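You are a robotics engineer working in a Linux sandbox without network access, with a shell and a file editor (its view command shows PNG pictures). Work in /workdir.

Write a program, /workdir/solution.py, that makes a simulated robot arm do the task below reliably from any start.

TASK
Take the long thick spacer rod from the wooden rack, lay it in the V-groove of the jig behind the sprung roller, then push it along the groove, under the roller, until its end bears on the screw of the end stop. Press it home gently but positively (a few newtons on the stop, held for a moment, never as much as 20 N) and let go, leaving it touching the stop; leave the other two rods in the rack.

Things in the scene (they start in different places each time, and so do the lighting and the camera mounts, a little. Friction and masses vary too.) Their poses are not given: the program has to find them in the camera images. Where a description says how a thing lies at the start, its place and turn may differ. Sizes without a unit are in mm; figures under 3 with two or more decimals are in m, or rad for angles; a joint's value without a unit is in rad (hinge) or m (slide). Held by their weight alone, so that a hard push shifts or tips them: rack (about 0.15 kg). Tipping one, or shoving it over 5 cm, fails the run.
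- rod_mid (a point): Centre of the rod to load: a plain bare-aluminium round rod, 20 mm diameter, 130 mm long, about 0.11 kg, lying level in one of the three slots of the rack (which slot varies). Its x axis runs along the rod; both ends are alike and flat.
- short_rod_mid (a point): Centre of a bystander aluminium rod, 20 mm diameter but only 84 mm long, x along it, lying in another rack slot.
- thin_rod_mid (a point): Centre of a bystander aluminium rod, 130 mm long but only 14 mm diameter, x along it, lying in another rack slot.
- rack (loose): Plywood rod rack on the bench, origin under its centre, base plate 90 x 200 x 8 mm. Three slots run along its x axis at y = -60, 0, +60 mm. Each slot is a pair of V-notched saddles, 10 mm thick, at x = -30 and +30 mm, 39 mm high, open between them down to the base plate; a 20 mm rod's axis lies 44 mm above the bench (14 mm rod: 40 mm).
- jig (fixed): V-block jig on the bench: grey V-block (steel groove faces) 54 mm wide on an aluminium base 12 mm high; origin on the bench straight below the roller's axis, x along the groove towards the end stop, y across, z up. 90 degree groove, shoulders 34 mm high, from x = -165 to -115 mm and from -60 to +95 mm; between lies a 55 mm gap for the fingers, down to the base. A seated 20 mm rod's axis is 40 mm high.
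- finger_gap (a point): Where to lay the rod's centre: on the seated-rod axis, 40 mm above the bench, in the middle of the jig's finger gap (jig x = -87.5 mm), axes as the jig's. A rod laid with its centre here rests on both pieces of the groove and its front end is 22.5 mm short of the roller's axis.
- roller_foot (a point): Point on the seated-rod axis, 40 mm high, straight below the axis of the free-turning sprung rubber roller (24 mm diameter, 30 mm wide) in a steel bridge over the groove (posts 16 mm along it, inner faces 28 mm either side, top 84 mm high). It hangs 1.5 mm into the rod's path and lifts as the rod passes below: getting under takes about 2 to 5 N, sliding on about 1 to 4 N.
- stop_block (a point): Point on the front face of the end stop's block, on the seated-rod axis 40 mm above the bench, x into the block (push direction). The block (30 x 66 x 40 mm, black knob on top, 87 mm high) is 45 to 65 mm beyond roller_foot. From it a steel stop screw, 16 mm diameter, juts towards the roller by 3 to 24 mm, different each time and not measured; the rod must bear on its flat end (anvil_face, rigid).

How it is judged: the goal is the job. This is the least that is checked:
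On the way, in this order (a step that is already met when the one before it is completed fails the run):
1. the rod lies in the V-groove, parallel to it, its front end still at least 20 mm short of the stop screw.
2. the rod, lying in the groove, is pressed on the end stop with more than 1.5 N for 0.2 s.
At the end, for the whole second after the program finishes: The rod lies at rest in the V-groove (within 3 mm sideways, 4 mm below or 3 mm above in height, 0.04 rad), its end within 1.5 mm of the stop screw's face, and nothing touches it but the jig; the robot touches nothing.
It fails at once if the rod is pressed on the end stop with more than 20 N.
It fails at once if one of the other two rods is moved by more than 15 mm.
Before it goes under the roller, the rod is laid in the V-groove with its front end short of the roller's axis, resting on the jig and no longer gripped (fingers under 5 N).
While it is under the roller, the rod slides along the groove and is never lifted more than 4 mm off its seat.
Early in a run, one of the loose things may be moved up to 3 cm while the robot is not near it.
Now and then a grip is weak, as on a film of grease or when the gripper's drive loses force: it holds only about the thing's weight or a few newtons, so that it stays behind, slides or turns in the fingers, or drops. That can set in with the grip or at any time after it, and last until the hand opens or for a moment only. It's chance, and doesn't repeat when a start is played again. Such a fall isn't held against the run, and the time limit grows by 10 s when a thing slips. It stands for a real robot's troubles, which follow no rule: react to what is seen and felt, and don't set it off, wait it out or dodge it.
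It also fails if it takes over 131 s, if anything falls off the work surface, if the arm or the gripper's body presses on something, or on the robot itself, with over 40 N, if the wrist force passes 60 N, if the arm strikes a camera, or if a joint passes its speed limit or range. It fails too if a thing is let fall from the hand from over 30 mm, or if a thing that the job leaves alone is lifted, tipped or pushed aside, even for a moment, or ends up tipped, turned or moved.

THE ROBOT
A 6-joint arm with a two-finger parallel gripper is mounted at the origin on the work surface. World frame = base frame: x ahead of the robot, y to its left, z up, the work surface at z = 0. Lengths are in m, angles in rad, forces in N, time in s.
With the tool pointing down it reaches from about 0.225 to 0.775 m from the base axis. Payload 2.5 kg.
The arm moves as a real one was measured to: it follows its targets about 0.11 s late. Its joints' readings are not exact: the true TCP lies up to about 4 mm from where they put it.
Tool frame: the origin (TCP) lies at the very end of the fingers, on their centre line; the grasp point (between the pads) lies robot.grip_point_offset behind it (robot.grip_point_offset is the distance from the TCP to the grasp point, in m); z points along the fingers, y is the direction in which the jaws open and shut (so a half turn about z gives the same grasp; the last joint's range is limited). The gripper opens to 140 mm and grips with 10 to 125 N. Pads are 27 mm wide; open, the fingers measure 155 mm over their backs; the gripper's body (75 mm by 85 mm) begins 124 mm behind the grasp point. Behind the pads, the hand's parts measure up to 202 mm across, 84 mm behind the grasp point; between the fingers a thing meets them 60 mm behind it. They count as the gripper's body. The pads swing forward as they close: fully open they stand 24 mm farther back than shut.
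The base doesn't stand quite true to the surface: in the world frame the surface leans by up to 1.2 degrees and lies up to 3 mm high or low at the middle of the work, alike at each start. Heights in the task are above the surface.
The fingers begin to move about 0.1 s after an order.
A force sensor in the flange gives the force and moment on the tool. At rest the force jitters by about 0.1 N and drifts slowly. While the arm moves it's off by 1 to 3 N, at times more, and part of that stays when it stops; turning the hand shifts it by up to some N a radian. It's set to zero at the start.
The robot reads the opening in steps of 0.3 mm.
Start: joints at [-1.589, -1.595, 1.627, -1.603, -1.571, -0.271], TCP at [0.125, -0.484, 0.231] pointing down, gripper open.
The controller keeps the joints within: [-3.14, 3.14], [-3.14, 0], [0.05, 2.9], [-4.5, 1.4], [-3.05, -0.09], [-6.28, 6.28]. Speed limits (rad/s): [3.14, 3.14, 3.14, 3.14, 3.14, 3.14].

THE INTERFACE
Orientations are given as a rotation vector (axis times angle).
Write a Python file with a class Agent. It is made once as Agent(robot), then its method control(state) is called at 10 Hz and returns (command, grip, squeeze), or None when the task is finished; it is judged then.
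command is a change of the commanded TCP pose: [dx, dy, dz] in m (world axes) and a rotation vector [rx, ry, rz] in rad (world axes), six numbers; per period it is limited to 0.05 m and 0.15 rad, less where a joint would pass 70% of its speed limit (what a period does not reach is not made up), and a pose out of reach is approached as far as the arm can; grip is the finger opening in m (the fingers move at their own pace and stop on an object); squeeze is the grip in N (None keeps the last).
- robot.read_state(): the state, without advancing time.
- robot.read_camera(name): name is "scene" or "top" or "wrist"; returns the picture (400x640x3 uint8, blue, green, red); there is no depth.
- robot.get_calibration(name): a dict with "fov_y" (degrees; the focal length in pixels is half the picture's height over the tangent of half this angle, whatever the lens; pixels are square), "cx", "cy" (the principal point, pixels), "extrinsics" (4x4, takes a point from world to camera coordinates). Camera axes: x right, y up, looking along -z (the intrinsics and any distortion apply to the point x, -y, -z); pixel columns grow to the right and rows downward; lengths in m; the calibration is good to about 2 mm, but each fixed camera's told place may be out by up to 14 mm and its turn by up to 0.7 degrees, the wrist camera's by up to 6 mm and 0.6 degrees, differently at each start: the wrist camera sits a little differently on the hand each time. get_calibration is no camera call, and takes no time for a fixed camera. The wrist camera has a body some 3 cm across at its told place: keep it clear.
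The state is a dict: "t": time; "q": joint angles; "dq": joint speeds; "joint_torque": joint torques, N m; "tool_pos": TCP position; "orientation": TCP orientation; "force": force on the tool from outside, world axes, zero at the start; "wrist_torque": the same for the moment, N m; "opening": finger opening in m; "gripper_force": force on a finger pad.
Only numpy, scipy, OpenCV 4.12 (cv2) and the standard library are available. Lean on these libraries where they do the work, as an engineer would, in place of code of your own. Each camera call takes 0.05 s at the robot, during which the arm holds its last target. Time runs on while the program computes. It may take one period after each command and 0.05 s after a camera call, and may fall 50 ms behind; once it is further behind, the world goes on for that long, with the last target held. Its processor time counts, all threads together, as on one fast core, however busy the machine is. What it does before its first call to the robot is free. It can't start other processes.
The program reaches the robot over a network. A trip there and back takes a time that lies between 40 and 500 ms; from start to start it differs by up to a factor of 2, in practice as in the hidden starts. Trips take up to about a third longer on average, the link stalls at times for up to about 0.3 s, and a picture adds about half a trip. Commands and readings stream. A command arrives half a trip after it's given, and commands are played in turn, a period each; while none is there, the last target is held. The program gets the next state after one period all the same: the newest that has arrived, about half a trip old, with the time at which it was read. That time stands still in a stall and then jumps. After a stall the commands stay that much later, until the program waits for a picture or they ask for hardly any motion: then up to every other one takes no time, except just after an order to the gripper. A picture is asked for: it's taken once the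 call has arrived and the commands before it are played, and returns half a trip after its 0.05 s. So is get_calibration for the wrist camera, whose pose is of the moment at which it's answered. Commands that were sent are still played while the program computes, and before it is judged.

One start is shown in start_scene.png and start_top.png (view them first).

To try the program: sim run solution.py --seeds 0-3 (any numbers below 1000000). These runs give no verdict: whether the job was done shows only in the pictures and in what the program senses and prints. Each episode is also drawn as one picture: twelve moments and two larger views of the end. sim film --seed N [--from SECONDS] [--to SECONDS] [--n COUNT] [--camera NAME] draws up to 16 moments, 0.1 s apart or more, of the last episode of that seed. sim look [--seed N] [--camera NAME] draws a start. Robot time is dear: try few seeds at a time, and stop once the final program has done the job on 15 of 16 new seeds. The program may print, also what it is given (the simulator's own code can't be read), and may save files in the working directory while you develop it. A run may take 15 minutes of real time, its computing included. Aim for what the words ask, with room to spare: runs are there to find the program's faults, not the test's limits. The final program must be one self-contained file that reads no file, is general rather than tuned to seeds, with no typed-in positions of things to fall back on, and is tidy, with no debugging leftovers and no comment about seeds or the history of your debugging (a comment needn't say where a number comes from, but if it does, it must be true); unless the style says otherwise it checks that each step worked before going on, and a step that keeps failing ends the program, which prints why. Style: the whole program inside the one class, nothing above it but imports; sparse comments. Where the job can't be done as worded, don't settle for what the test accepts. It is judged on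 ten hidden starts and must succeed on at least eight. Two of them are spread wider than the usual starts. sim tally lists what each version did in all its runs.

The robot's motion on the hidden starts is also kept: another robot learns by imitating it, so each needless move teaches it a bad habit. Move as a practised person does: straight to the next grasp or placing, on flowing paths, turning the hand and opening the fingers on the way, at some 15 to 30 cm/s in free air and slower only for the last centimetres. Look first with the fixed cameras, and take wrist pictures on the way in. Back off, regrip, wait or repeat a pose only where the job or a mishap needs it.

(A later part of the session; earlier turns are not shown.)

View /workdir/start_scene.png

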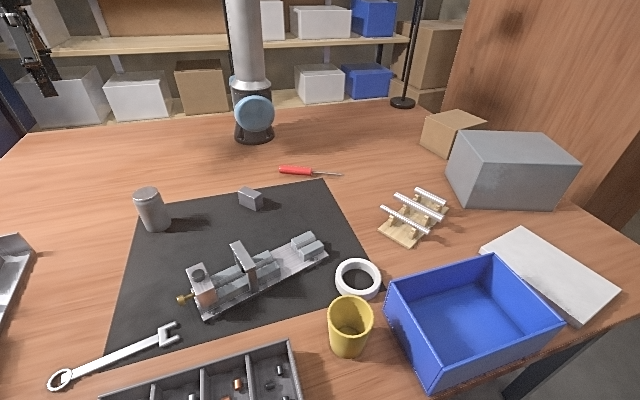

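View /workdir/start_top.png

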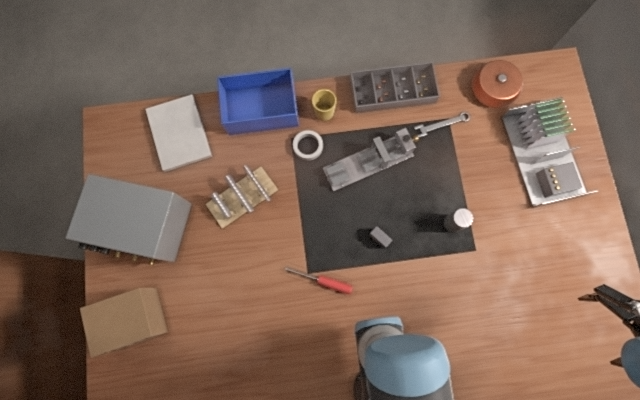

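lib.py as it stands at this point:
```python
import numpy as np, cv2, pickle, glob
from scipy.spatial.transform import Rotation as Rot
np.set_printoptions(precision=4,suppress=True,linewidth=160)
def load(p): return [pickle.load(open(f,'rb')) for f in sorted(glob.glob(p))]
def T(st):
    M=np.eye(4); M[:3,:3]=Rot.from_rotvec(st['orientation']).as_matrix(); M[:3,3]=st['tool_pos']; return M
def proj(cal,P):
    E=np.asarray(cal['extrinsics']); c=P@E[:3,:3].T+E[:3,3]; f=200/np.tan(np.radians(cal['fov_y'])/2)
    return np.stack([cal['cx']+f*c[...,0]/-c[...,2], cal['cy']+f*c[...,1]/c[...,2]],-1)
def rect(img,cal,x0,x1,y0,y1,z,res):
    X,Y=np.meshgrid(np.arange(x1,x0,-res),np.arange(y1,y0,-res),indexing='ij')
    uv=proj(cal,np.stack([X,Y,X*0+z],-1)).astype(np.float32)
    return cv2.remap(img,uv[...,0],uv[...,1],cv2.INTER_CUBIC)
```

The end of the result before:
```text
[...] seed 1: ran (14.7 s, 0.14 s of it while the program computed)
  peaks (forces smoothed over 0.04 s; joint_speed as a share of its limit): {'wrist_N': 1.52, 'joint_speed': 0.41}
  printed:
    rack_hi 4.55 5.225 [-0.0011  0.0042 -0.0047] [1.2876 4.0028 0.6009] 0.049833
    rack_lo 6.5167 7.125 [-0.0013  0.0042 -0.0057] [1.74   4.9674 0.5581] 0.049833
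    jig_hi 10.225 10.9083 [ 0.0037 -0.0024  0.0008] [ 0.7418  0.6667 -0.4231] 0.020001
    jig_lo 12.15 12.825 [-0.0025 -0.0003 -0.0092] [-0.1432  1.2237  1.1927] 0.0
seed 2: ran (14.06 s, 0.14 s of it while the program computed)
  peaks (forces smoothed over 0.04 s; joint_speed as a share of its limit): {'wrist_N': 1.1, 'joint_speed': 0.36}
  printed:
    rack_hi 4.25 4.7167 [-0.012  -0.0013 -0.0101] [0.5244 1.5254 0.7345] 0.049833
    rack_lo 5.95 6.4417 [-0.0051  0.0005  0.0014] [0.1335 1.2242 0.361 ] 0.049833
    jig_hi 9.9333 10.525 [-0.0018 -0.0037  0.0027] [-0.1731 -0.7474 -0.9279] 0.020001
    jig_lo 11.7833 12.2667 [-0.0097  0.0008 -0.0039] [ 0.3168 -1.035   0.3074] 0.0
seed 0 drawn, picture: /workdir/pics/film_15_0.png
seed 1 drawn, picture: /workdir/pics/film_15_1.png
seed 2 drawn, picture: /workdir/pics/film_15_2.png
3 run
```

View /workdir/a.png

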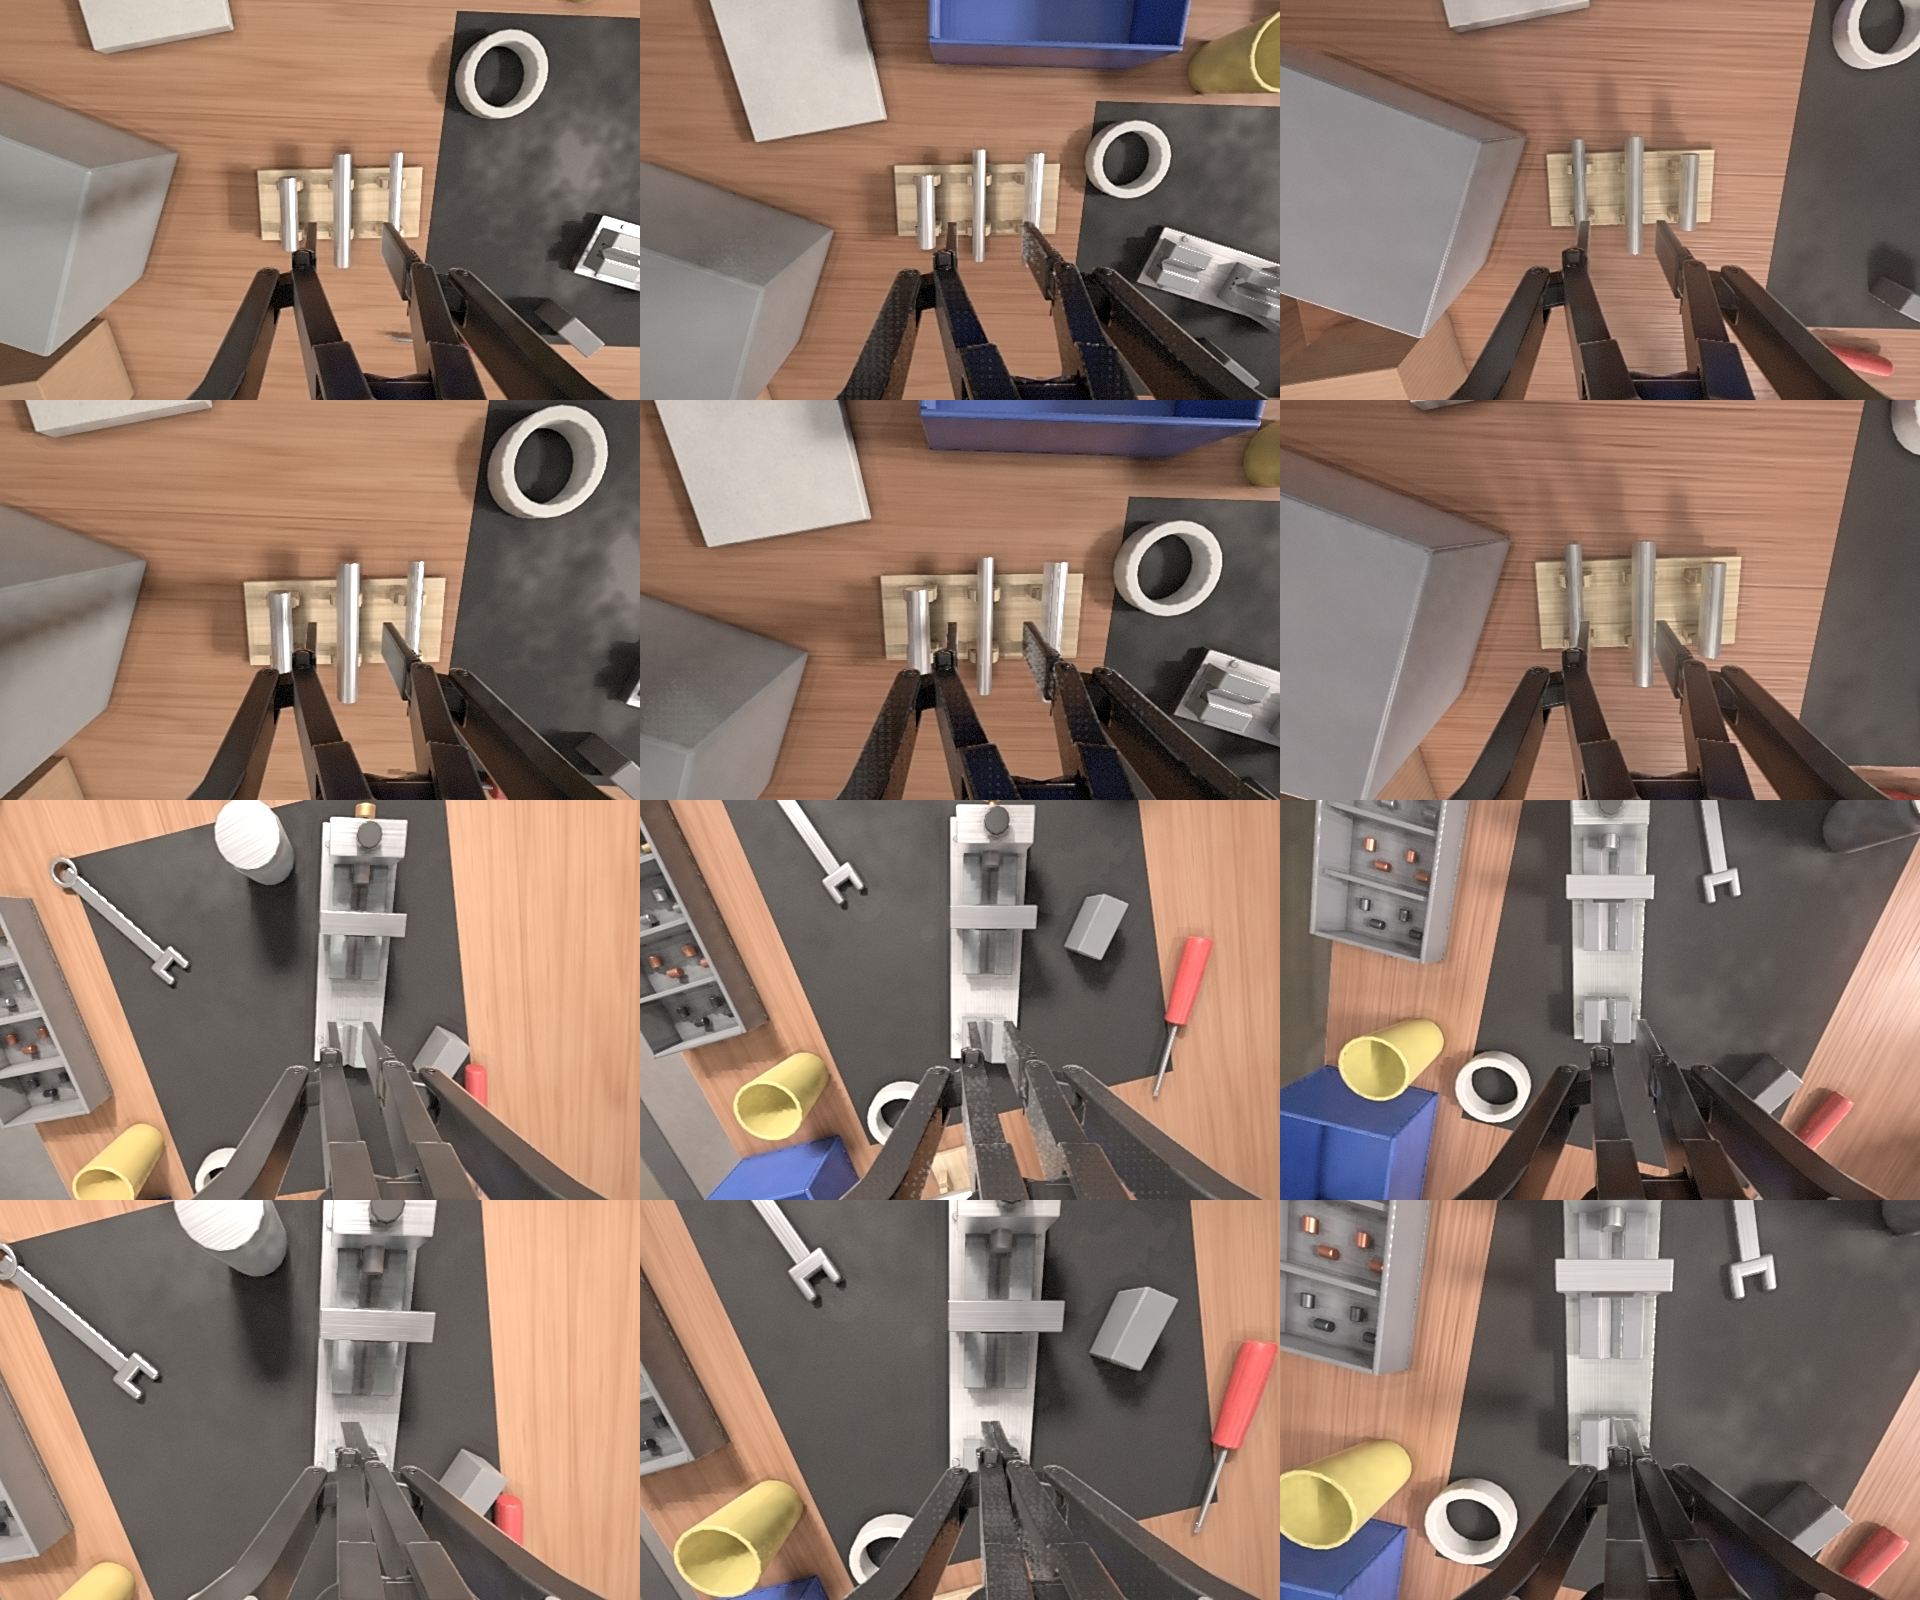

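```bash
cd /workdir; python3 -c "
from lib import *
D=load('data/survey*')
def z(p,k=4):
    im=cv2.resize(p['img'][0:290,270:440],None,fx=k,fy=k,interpolation=cv2.INTER_CUBIC)
    o=p['state']['opening']/2; M=T(p['state'])
    for P in ([.0135,o,0],[.0135,-o,0],[.0135,o+.0075,0],[.0135,-o-.0075,0],[-.0135,o,0]):
        u=(proj(p['cal'],M[:3,:3]@P+M[:3,3])-[270,0]+.5)*k-.5
        cv2.circle(im,tuple(int(x) for x in u),2,(0,255,0),-1)
    return im
cv2.imwrite('a.png',np.hstack([z(d['pics'][3]) for d in D]))
cv2.imwrite('b.png',np.hstack([z(d['pics'][4]) for d in D]))
S=load('data/start*')
def z(d,k=3):
    im=cv2.resize(d['wrist'][220:330,180:560],None,fx=k,fy=k,interpolation=cv2.INTER_CUBIC)
    o=.07; M=T(d['state'])
    for P in ([.0135,o,0],[.0135,-o,0],[.0135,o+.0075,0],[.0135,-o-.0075,0],[-.0135,o,0],[-.0135,-o,0]):
        u=(proj(d['wrist_cal'],M[:3,:3]@(P+np.r_[0,0,-.024])+M[:3,3])-[180,220]+.5)*k-.5
        cv2.circle(im,tuple(int(x) for x in u),2,(0,255,0),-1)
    return np.hstack([im[:,:280],im[:,760:]])
cv2.imwrite('c.png',np.vstack([np.hstack([z(d) for d in S[i:i+3]]) for i in range(0,12,3)]))
"
```

View /workdir/a.png

View /workdir/b.png

View /workdir/c.png

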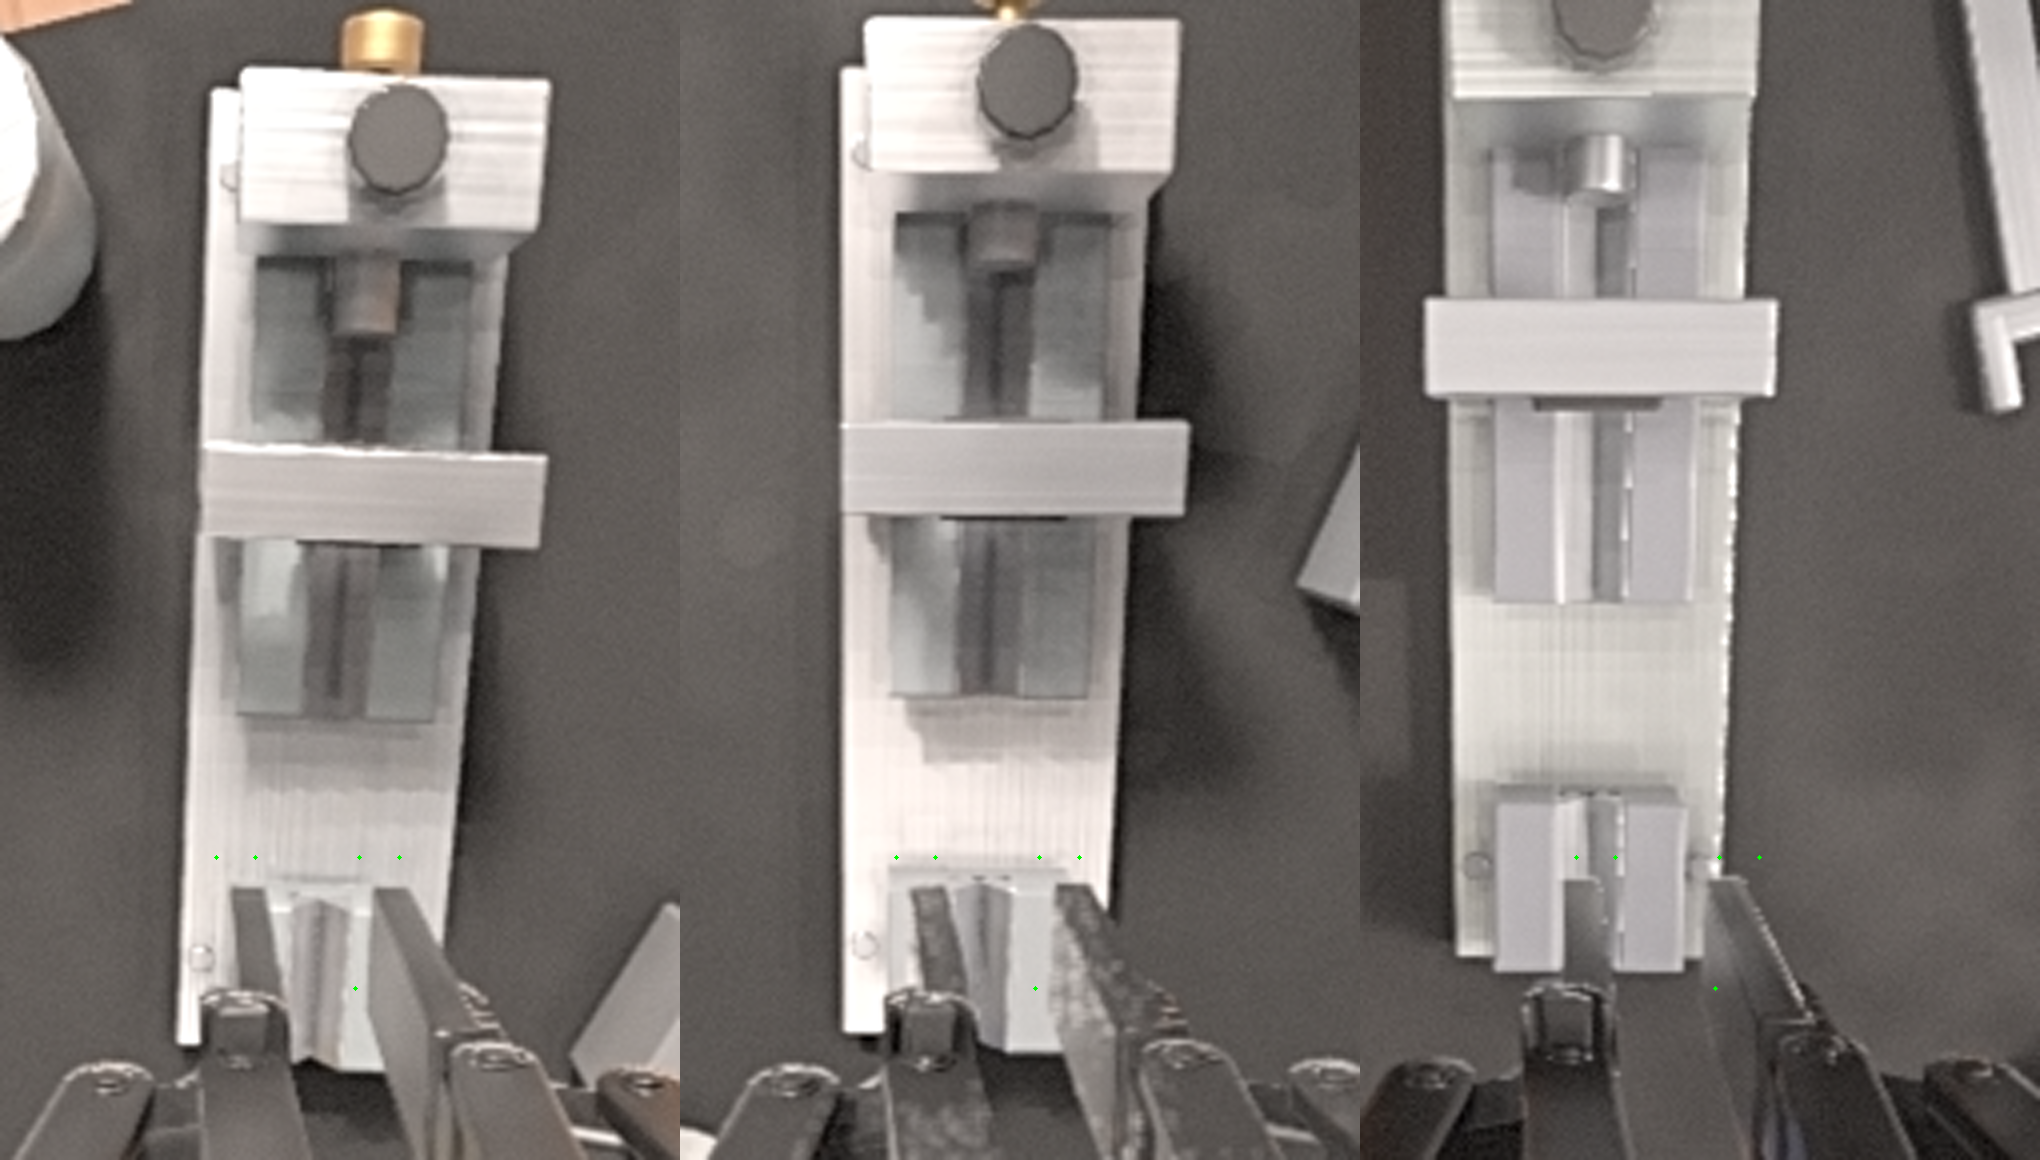

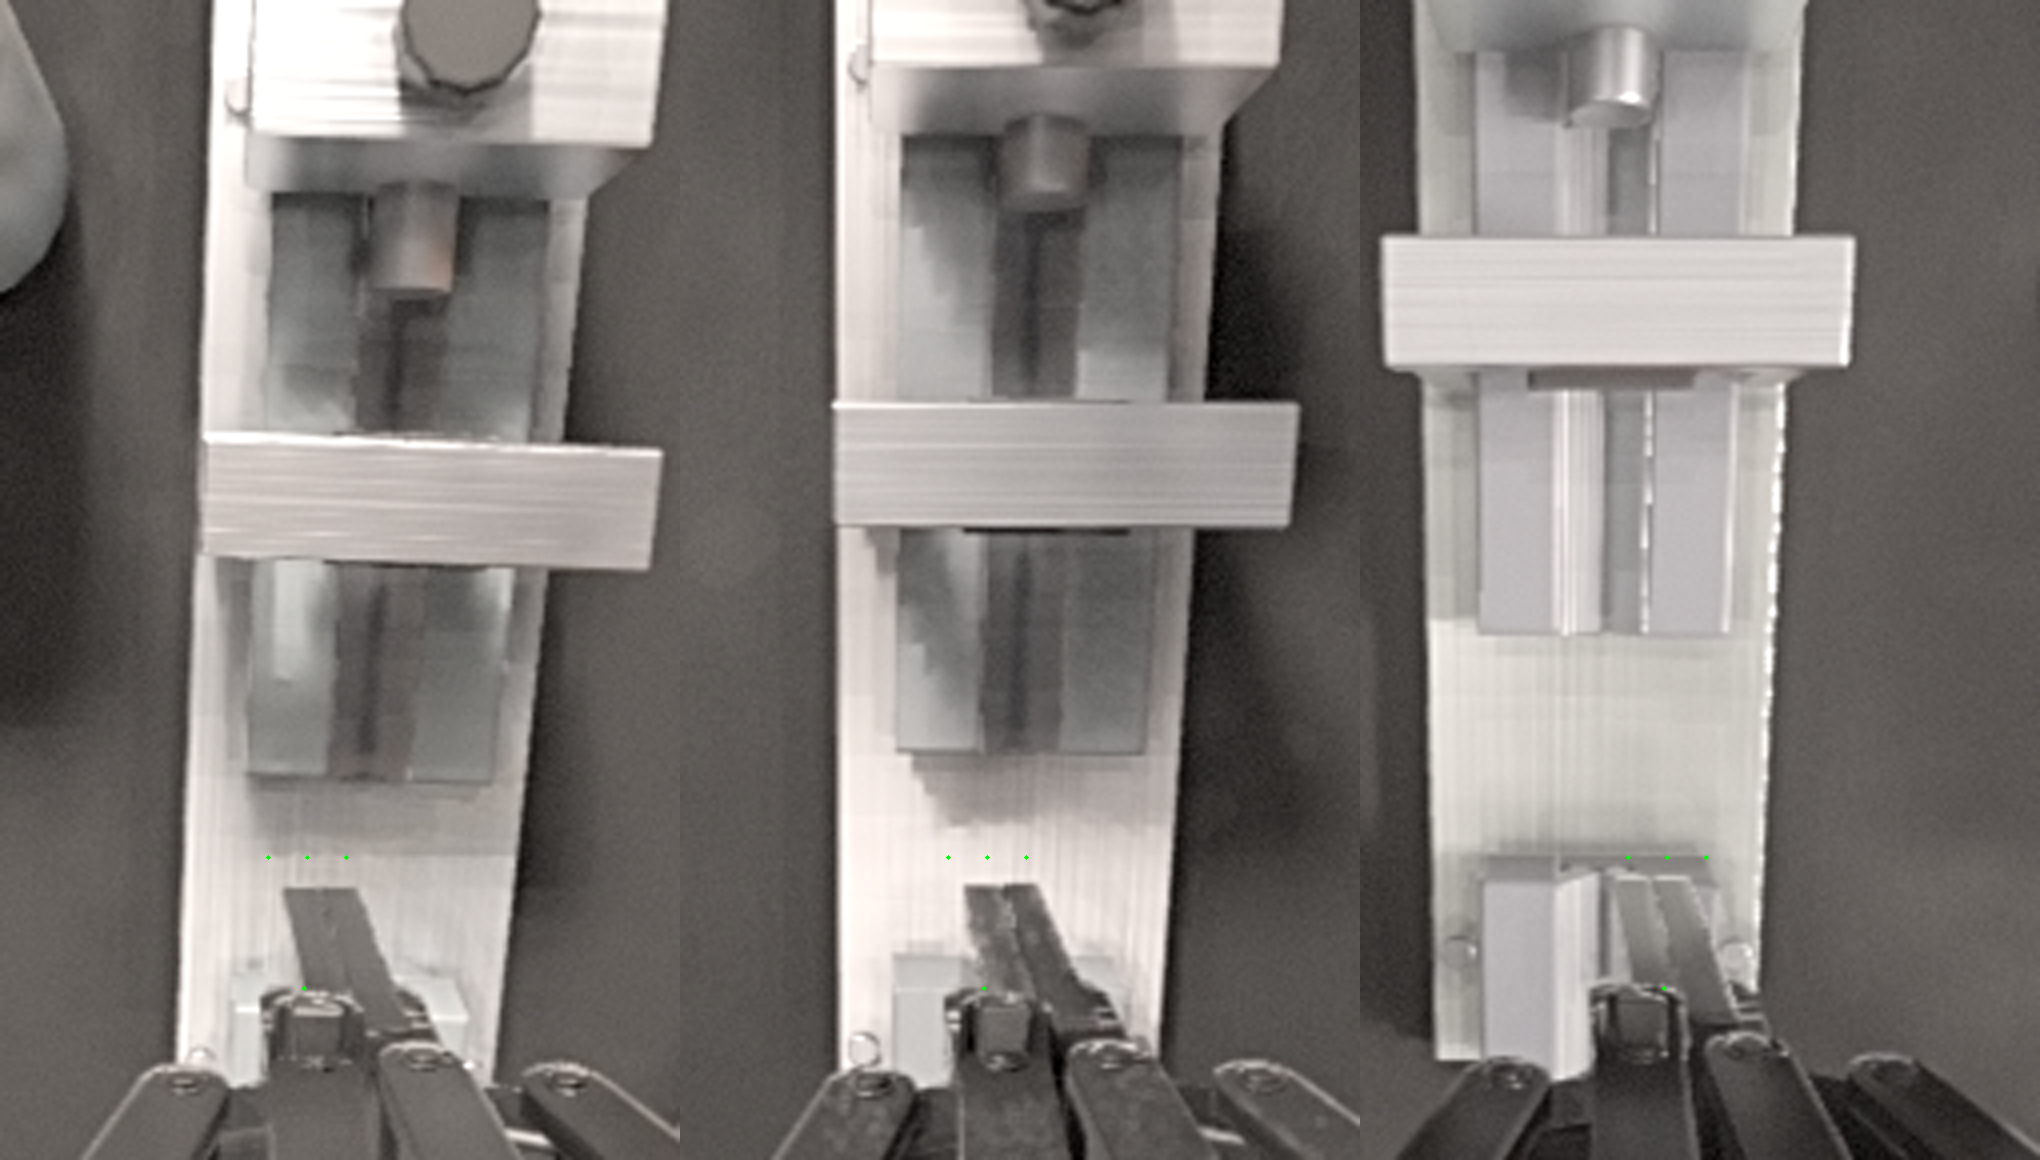

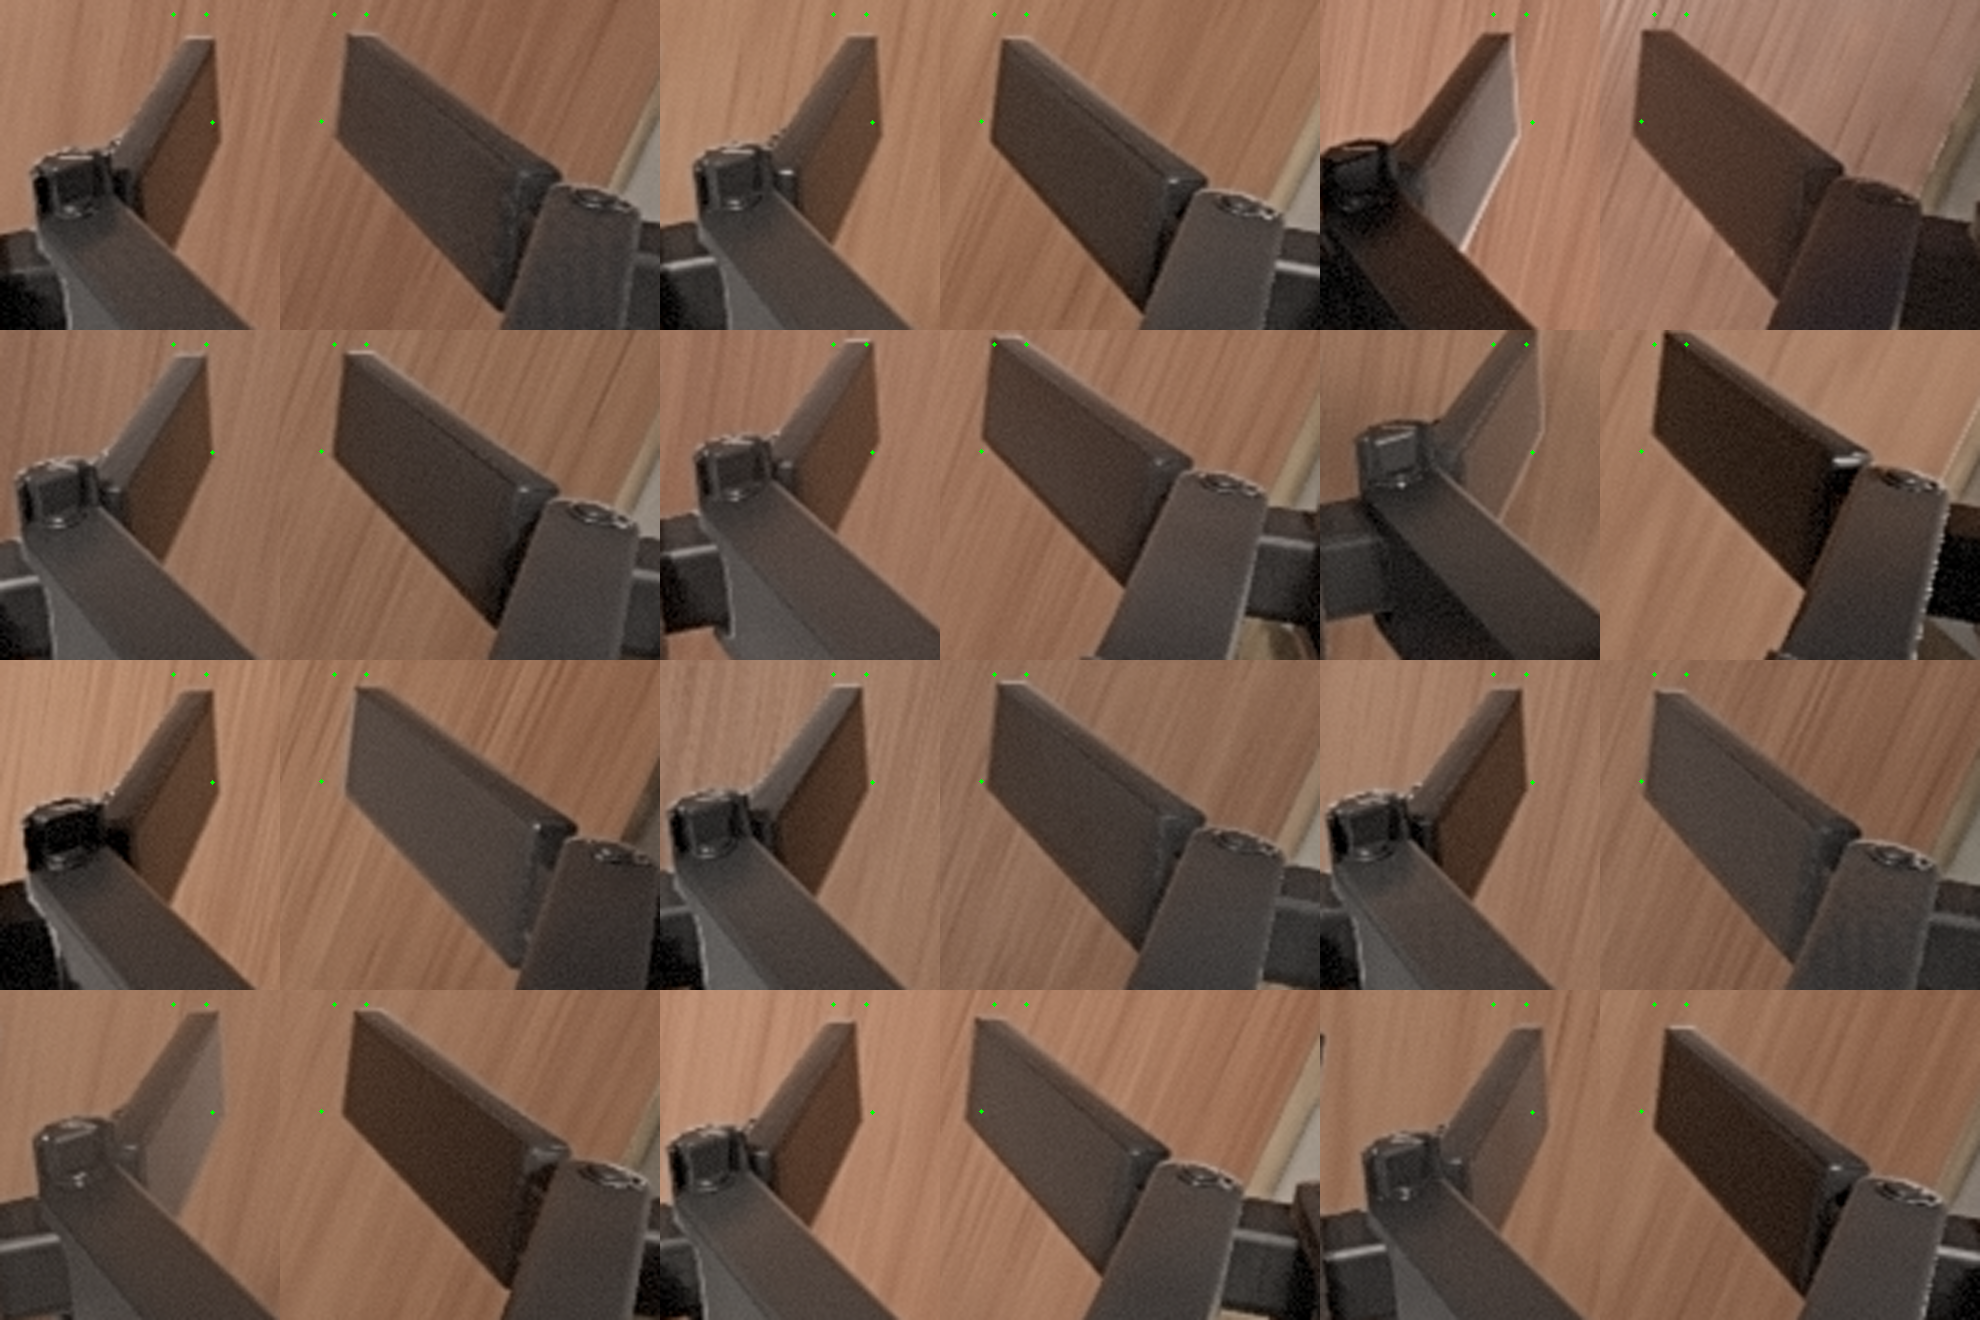

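```bash
cd /workdir; cat > dist.py <<'E'
from lib import *
from scipy.ndimage import map_coordinates
from scipy.optimize import minimize_scalar
D=load('data/survey*');S=load('data/start*')
def run(pics,minlen):
    L=[]
    for im,cal in pics:
        g=cv2.GaussianBlur(im[...,2],(0,0),1.0)
        for l in cv2.createLineSegmentDetector().detect(g)[0][:,0]:
            a,b=l[:2],l[2:]; n=np.linalg.norm(b-a)
            if n<minlen: continue
            d=(b-a)/n; nn=np.array([-d[1],d[0]]); P=a+np.arange(5,n-5,2)[:,None]*d
            o=np.arange(-3,3.01,.25); Q=P[:,None]+o[:,None]*nn
            G=abs(np.gradient(map_coordinates(g.astype(float),[Q[...,1],Q[...,0]],order=3),axis=1))**4
            L.append(P+((G*o).sum(1)/G.sum(1))[:,None]*nn)
    f=200/np.tan(np.radians(cal['fov_y'])/2); c=np.array([cal['cx'],cal['cy']])
    def cost(k):
        e=[]
        for P in L:
            x=(P-c)/f; u=x.copy()
            for i in range(8): u=x/(1+k*(u**2).sum(1)[:,None])
            u=u-u.mean(0); s=np.linalg.svd(u)[1]; e.append(s[1]/s[0]*np.linalg.svd(P-P.mean(0))[1][0]/np.sqrt(len(P)))
        return np.mean(np.minimum(e,.6))
    print(len(L),[(k,round(cost(k),3)) for k in (-.12,-.09,-.07,-.05,-.04,-.03,-.02,-.01,0,.01,.02,.04)])
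run([(p['img'],p['cal']) for d in D for p in d['pics'][1:]],130)
run([(d['top'],d['top_cal']) for d in S],120)
E
python3 dist.py
```

```text
80 [(-0.12, np.float64(0.494)), (-0.09, np.float64(0.457)), (-0.07, np.float64(0.423)), (-0.05, np.float64(0.37)), (-0.04, np.float64(0.338)), (-0.03, np.float64(0.303)), (-0.02, np.float64(0.266)), (-0.01, np.float64(0.234)), (0, np.float64(0.215)), (0.01, np.float64(0.228)), (0.02, np.float64(0.251)), (0.04, np.float64(0.296))]
40 [(-0.12, np.float64(0.374)), (-0.09, np.float64(0.363)), (-0.07, np.float64(0.354)), (-0.05, np.float64(0.344)), (-0.04, np.float64(0.329)), (-0.03, np.float64(0.314)), (-0.02, np.float64(0.292)), (-0.01, np.float64(0.267)), (0, np.float64(0.252)), (0.01, np.float64(0.257)), (0.02, np.float64(0.272)), (0.04, np.float64(0.299))]
```

```bash
cd /workdir; cat > vis.py <<'E'
from lib import *
from scipy.optimize import least_squares
def frame(p,r=(0,0,0)):
    M=np.eye(4); M[:3,:3]=Rot.from_euler('xyz',r).as_matrix(); M[:3,3]=p; return M
def ap(M,P): return P@M[:3,:3].T+M[:3,3]
def fit(img,cal,model,pol,x0,sig,reaches,dbg=None):
    x=np.array(x0,float); sig=np.array(sig)
    S=proj(cal,model(x)); n=np.maximum(1,(np.linalg.norm(S[:,1]-S[:,0],axis=1)/9).astype(int))
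    k=np.repeat(np.arange(len(n)),n); t=np.concatenate([(np.arange(m)+.5)/m for m in n])[:,None]; pol=np.array(pol)[k]
    def mid(x):
        S=proj(cal,model(x))[k]; return S[:,0]+t*(S[:,1]-S[:,0]),(S[:,1]-S[:,0])/n[k,None]
    I=cv2.GaussianBlur(img.astype(np.float32),(0,0),.7)
    for reach in reaches:
        m,d=mid(x); nn=d[:,::-1]*[-1,1]/np.linalg.norm(d,axis=1)[:,None]
        o=np.arange(-reach-.5,reach+.51,.125)
        Q=(m[:,None,None]+np.linspace(-.38,.38,5)[:,None,None]*d[:,None,None]+o[:,None]*nn[:,None,None]).astype(np.float32)
        P=cv2.remap(I,Q.reshape(len(m),-1,2),None,cv2.INTER_CUBIC,borderMode=cv2.BORDER_REPLICATE).reshape(len(m),5,-1,3).mean(1)
        G=P[:,8:]-P[:,:-8]; o=o[4:-4]
        G=np.abs(G).max(2)*(G.sum(2)*pol[:,None]>=0)
        j=(G*np.exp(-.5*(o/reach)**2)).argmax(1); g=G[np.arange(len(m)),j]
        w=np.clip(g/15,0,1)*(j>0)*(j<len(o)-1)*((m>3)&(m<[636,396])).all(1)
        tg=m+o[j][:,None]*nn
        res=lambda x:((mid(x)[0]-tg)*nn).sum(1)
        s=max(.4,reach/6)
        def cost(x):
            r=res(x)/s; return np.r_[w*np.sign(r)*np.sqrt(np.log1p(r*r)),(x-x0)/sig]
        x=least_squares(cost,x,x_scale=sig,max_nfev=12).x
    if dbg is not None: dbg.append((img,proj(cal,model(x)),tg,w,res(x)))
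    return x,np.mean(w*(abs(res(x))<.8))
def draw(d,box,k=4):
    img,S,tg,w,r=d; x0,y0,x1,y1=box
    im=cv2.resize(img[y0:y1,x0:x1],None,fx=k,fy=k,interpolation=cv2.INTER_CUBIC); f=lambda u:tuple(np.int32(np.round(((u-[x0,y0]+.5)*k-.5)*4)).tolist())
    for a,b in S: cv2.line(im,f(a),f(b),(0,255,0),1,cv2.LINE_AA,2)
    for a,ww,rr in zip(tg,w,r):
        if ww>.2: cv2.circle(im,f(a),8,(255,0,0) if abs(rr)<.8 else (0,0,255),-1,cv2.LINE_AA,2)
    return im
def pads(o,z,w=.0135,t=.0075,w2=None,t2=None):
    w2=w2 or w;t2=t2 or t
    out=[]
    for s in (-1,1):
        P=np.array([[w2,s*(o+t2),z-.04],[w,s*(o+t),z],[w,s*o,z],[-w,s*o,z],[-w2,s*o,z-.04]])[::-s]
        out+=list(zip(P[:-1],P[1:]))
    return np.array(out)
E
cat > t1.py <<'E'
from vis import *
S=load('data/start*');dbg=[];X=[]
for d in S:
    cal=dict(d['wrist_cal']); cal['extrinsics']=cal['extrinsics']@T(d['state'])
    x,q=fit(d['wrist'],cal,lambda x:ap(frame(x[:3],(0,0,x[3])),pads(.07,-.024,*x[4:])),[-1]*8,[0,0,0,0,.013,.007,.013,.007],[.004]*3+[.007]+[.002]*4,(12,6,3,2),dbg)
    print(x*1e3,q);X.append(x)
print(np.mean(X,0)*1e3,np.std(X,0)*1e3)
I=[np.hstack([draw(d,(200,215,275,320)),draw(d,(435,215,530,320))]) for d in dbg]
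cv2.imwrite('a.png',np.vstack([np.hstack(I[i:i+3]) for i in (0,3)]))
E
python3 t1.py
```

View /workdir/a.png

```text
[-3.6518  2.1849 -2.7606 -4.5499 12.6233  6.1397 12.622   6.6288] 0.993445
[-4.9818  1.9361 -0.5503  9.1361 12.6853  6.5174 12.2328  7.1764] 1.0
[-2.0718 -3.6224 -3.0208 -4.4169 12.7034  6.0663 13.1666  5.8321] 1.0
[-0.2983  0.6589 -3.7103 -2.0063 12.5298  6.1637 12.3918  6.7746] 0.986136
[ 0.7365  0.826   3.4303 -4.468  12.529   6.1353 12.4092  6.9366] 0.99688876
[ 4.239   1.8871  0.2938  7.2296 12.6458  6.1097 12.5156  6.1433] 0.9931631
[-0.6909  2.5542 -6.0074 -2.3499 12.8328  6.3108 12.35    6.847 ] 1.0
[-0.7768 -0.5321 -3.1911 -3.0859 12.7599  5.7827 12.4549  6.9625] 1.0
[-2.267  -0.8512 -3.2035  9.7197 12.6225  6.68   12.4291  7.2112] 1.0
[ 0.0686  3.1646 -3.1207  1.8324 12.6868  6.4605 12.5016  6.6242] 0.9397859
[-3.8605 -3.2877  1.7876 -3.903  12.6376  6.5861 12.5818  6.8067] 1.0
[-5.4501  3.1812  0.1906  6.262  12.5945  6.8192 11.9651  7.6586] 0.95454544
[-1.5837  0.675  -1.6552  0.7833 12.6542  6.3143 12.4684  6.8002] [2.6105 2.2235 2.5706 5.4764 0.0839 0.2882 0.2679 0.4586]
```

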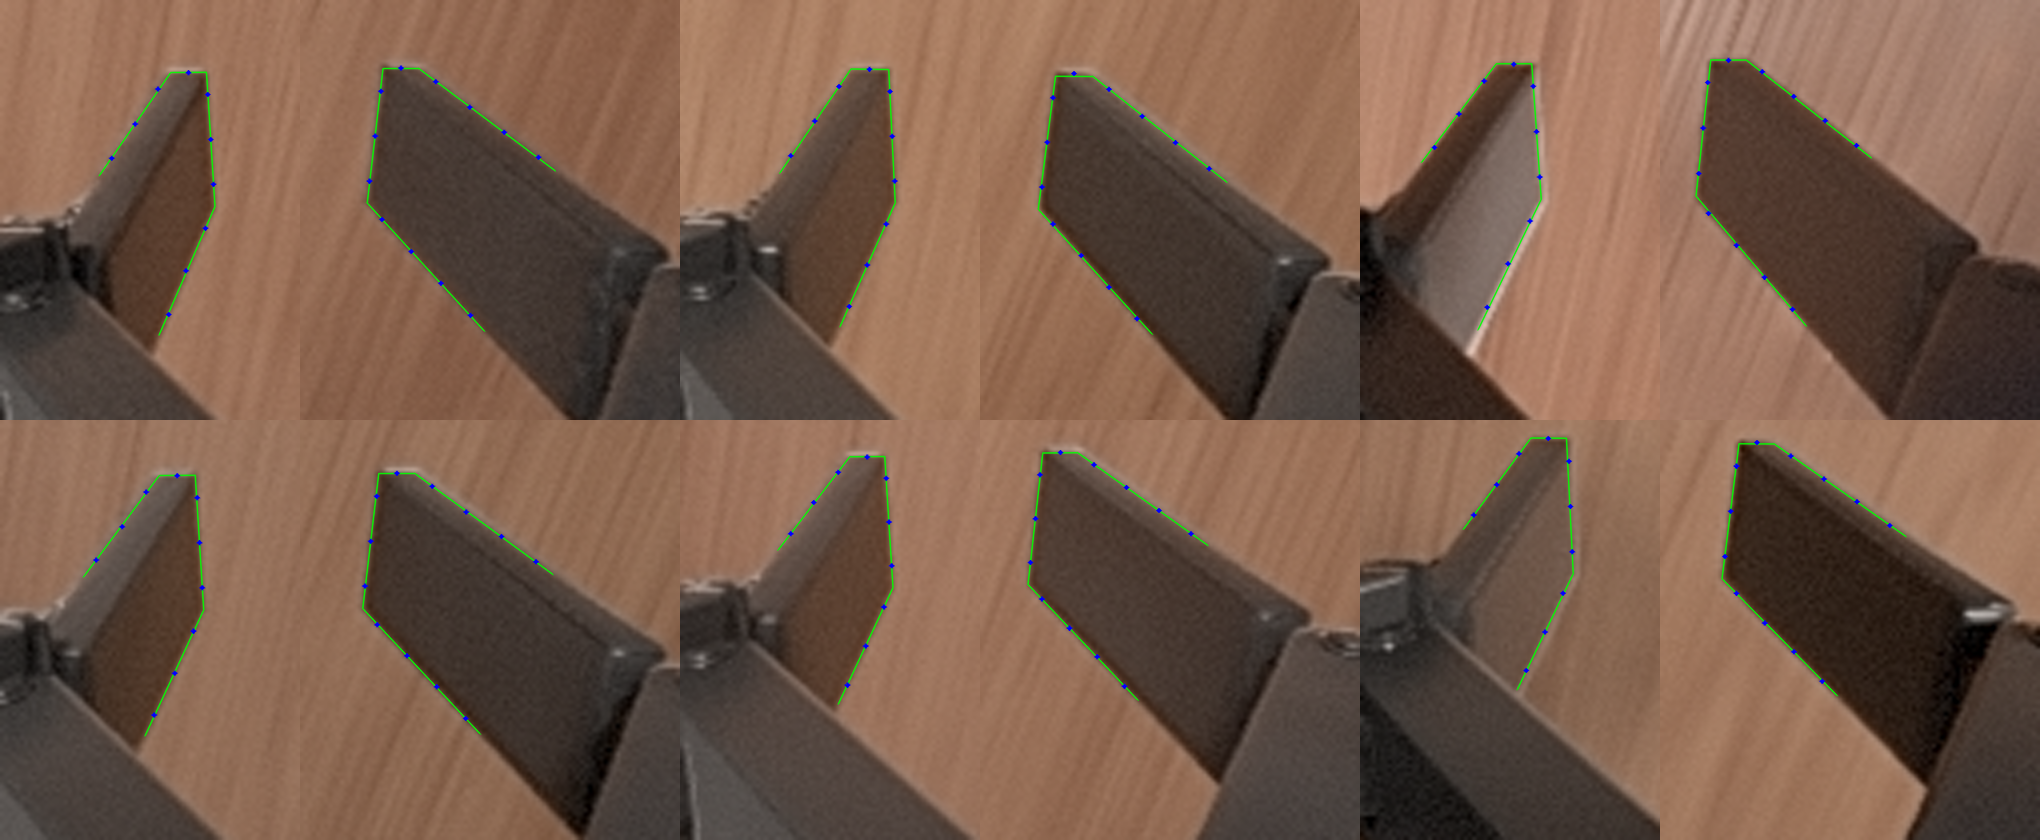

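```bash
cd /workdir; cat > t2.py <<'E'
from vis import *
D=load('data/survey*');dbg=[]
def jig(b,bw,bl,by,g,x0,x1,blk,sw):
    E=[];p=[]
    def add(a,b,pol): E.append((a,b));p.append(pol)
    def mir(a,b,pol): add(a,b,pol); add((b[0],-b[1],b[2]),(a[0],-a[1],a[2]),pol)
    mir((-20,bw,12),(-110,bw,12),1); mir((45,bw,12),(20,bw,12),1)
    mir((bl,by,84),(-bl,by,84),1); add((bl,-by,84),(bl,by,84),1); add((-bl,by,84),(-bl,-by,84),1)
    mir((-60,sw,34),(-18,sw,34),0);mir((-60,g,34),(-18,g,34),0);mir((-60,g,34),(-60,27,34),0);mir((20,sw,34),(45,sw,34),0)
    mir((-115,g,34),(-115,27,34),0)
    add((b,33,blk),(b,-33,blk),1);mir((b+28,33,blk),(b,33,blk),0)
    add((x1,34,12),(x1,40,12),1);add((x0,40,12),(x0,32,12),1)
    return np.array(E)/1e3,p
for d in D:
  for p in d['pics'][3:]:
    J=d['o'][0]; jy=J[2] if J[2]<0 else J[2]-np.pi
    x0=np.r_[J[0]+.033*np.cos(jy),J[1]+.033*np.sin(jy),0,0,0,jy,55,40,10,38,9,-170,100,74,27]
    m=lambda x:ap(frame(x[:3],x[3:6]),jig(*x[6:])[0]); pol=jig(*x0[6:])[1]
    c=[fit(p['img'],p['cal'],m,pol,x0+np.r_[a,b,np.zeros(13)],[.02,.02,.005,.01,.01,.05,8]+[.1]*8,(12,8,4)) for a in (-.008,.008) for b in (-.01,0,.01)]
    x=max(c,key=lambda c:c[1])[0]
    x,q=fit(p['img'],p['cal'],m,pol,x,[.02,.02,.005,.01,.01,.05,8]+[3]*7+[.01],(6,3,2),dbg)
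    print(x[:6]*1e3,x[6:].round(1),q)
I=[draw(d,(270,0,440,280),3) for d in dbg]
cv2.imwrite('a.png',np.vstack([np.hstack(I[i::2]) for i in (0,1)]))
E
python3 t2.py
```

View /workdir/a.png

```text
[  458.8553  -198.245      8.3515   -19.9505    10.3543 -1804.9502] [  47.9   39.1    9.7   38.     5.1 -172.9   99.8   72.8   27. ] 0.4752796
[  466.5841  -201.769     -0.2075    -0.2837    -4.6325 -1814.3123] [  65.7   42.7    9.8   38.     9.8 -170.   100.    74.    27. ] 0.34406468
[  516.947   -110.6594     0.3388    -6.3727    -0.4188 -1856.4692] [  47.9   43.7   11.8   40.8    8.6 -168.1  100.    72.1   27. ] 0.45487493
[  523.2851   -91.3705     6.6307   -32.5857   -24.6796 -1825.6267] [  47.7   40.8   10.1   37.     8.2 -170.   100.    79.3   27. ] 0.3891659
[  645.2922  -151.3934    -3.4293     2.0117    -2.1771 -1293.3997] [  51.4   39.5    9.7   36.1    8.8 -170.1   99.5   74.9   27. ] 0.37104926
[  637.2955  -122.7522   -10.4536    -5.1238    15.7445 -1299.1076] [  60.9   41.4    7.7   38.     8.4 -169.8  100.    71.5   27. ] 0.4167944
```

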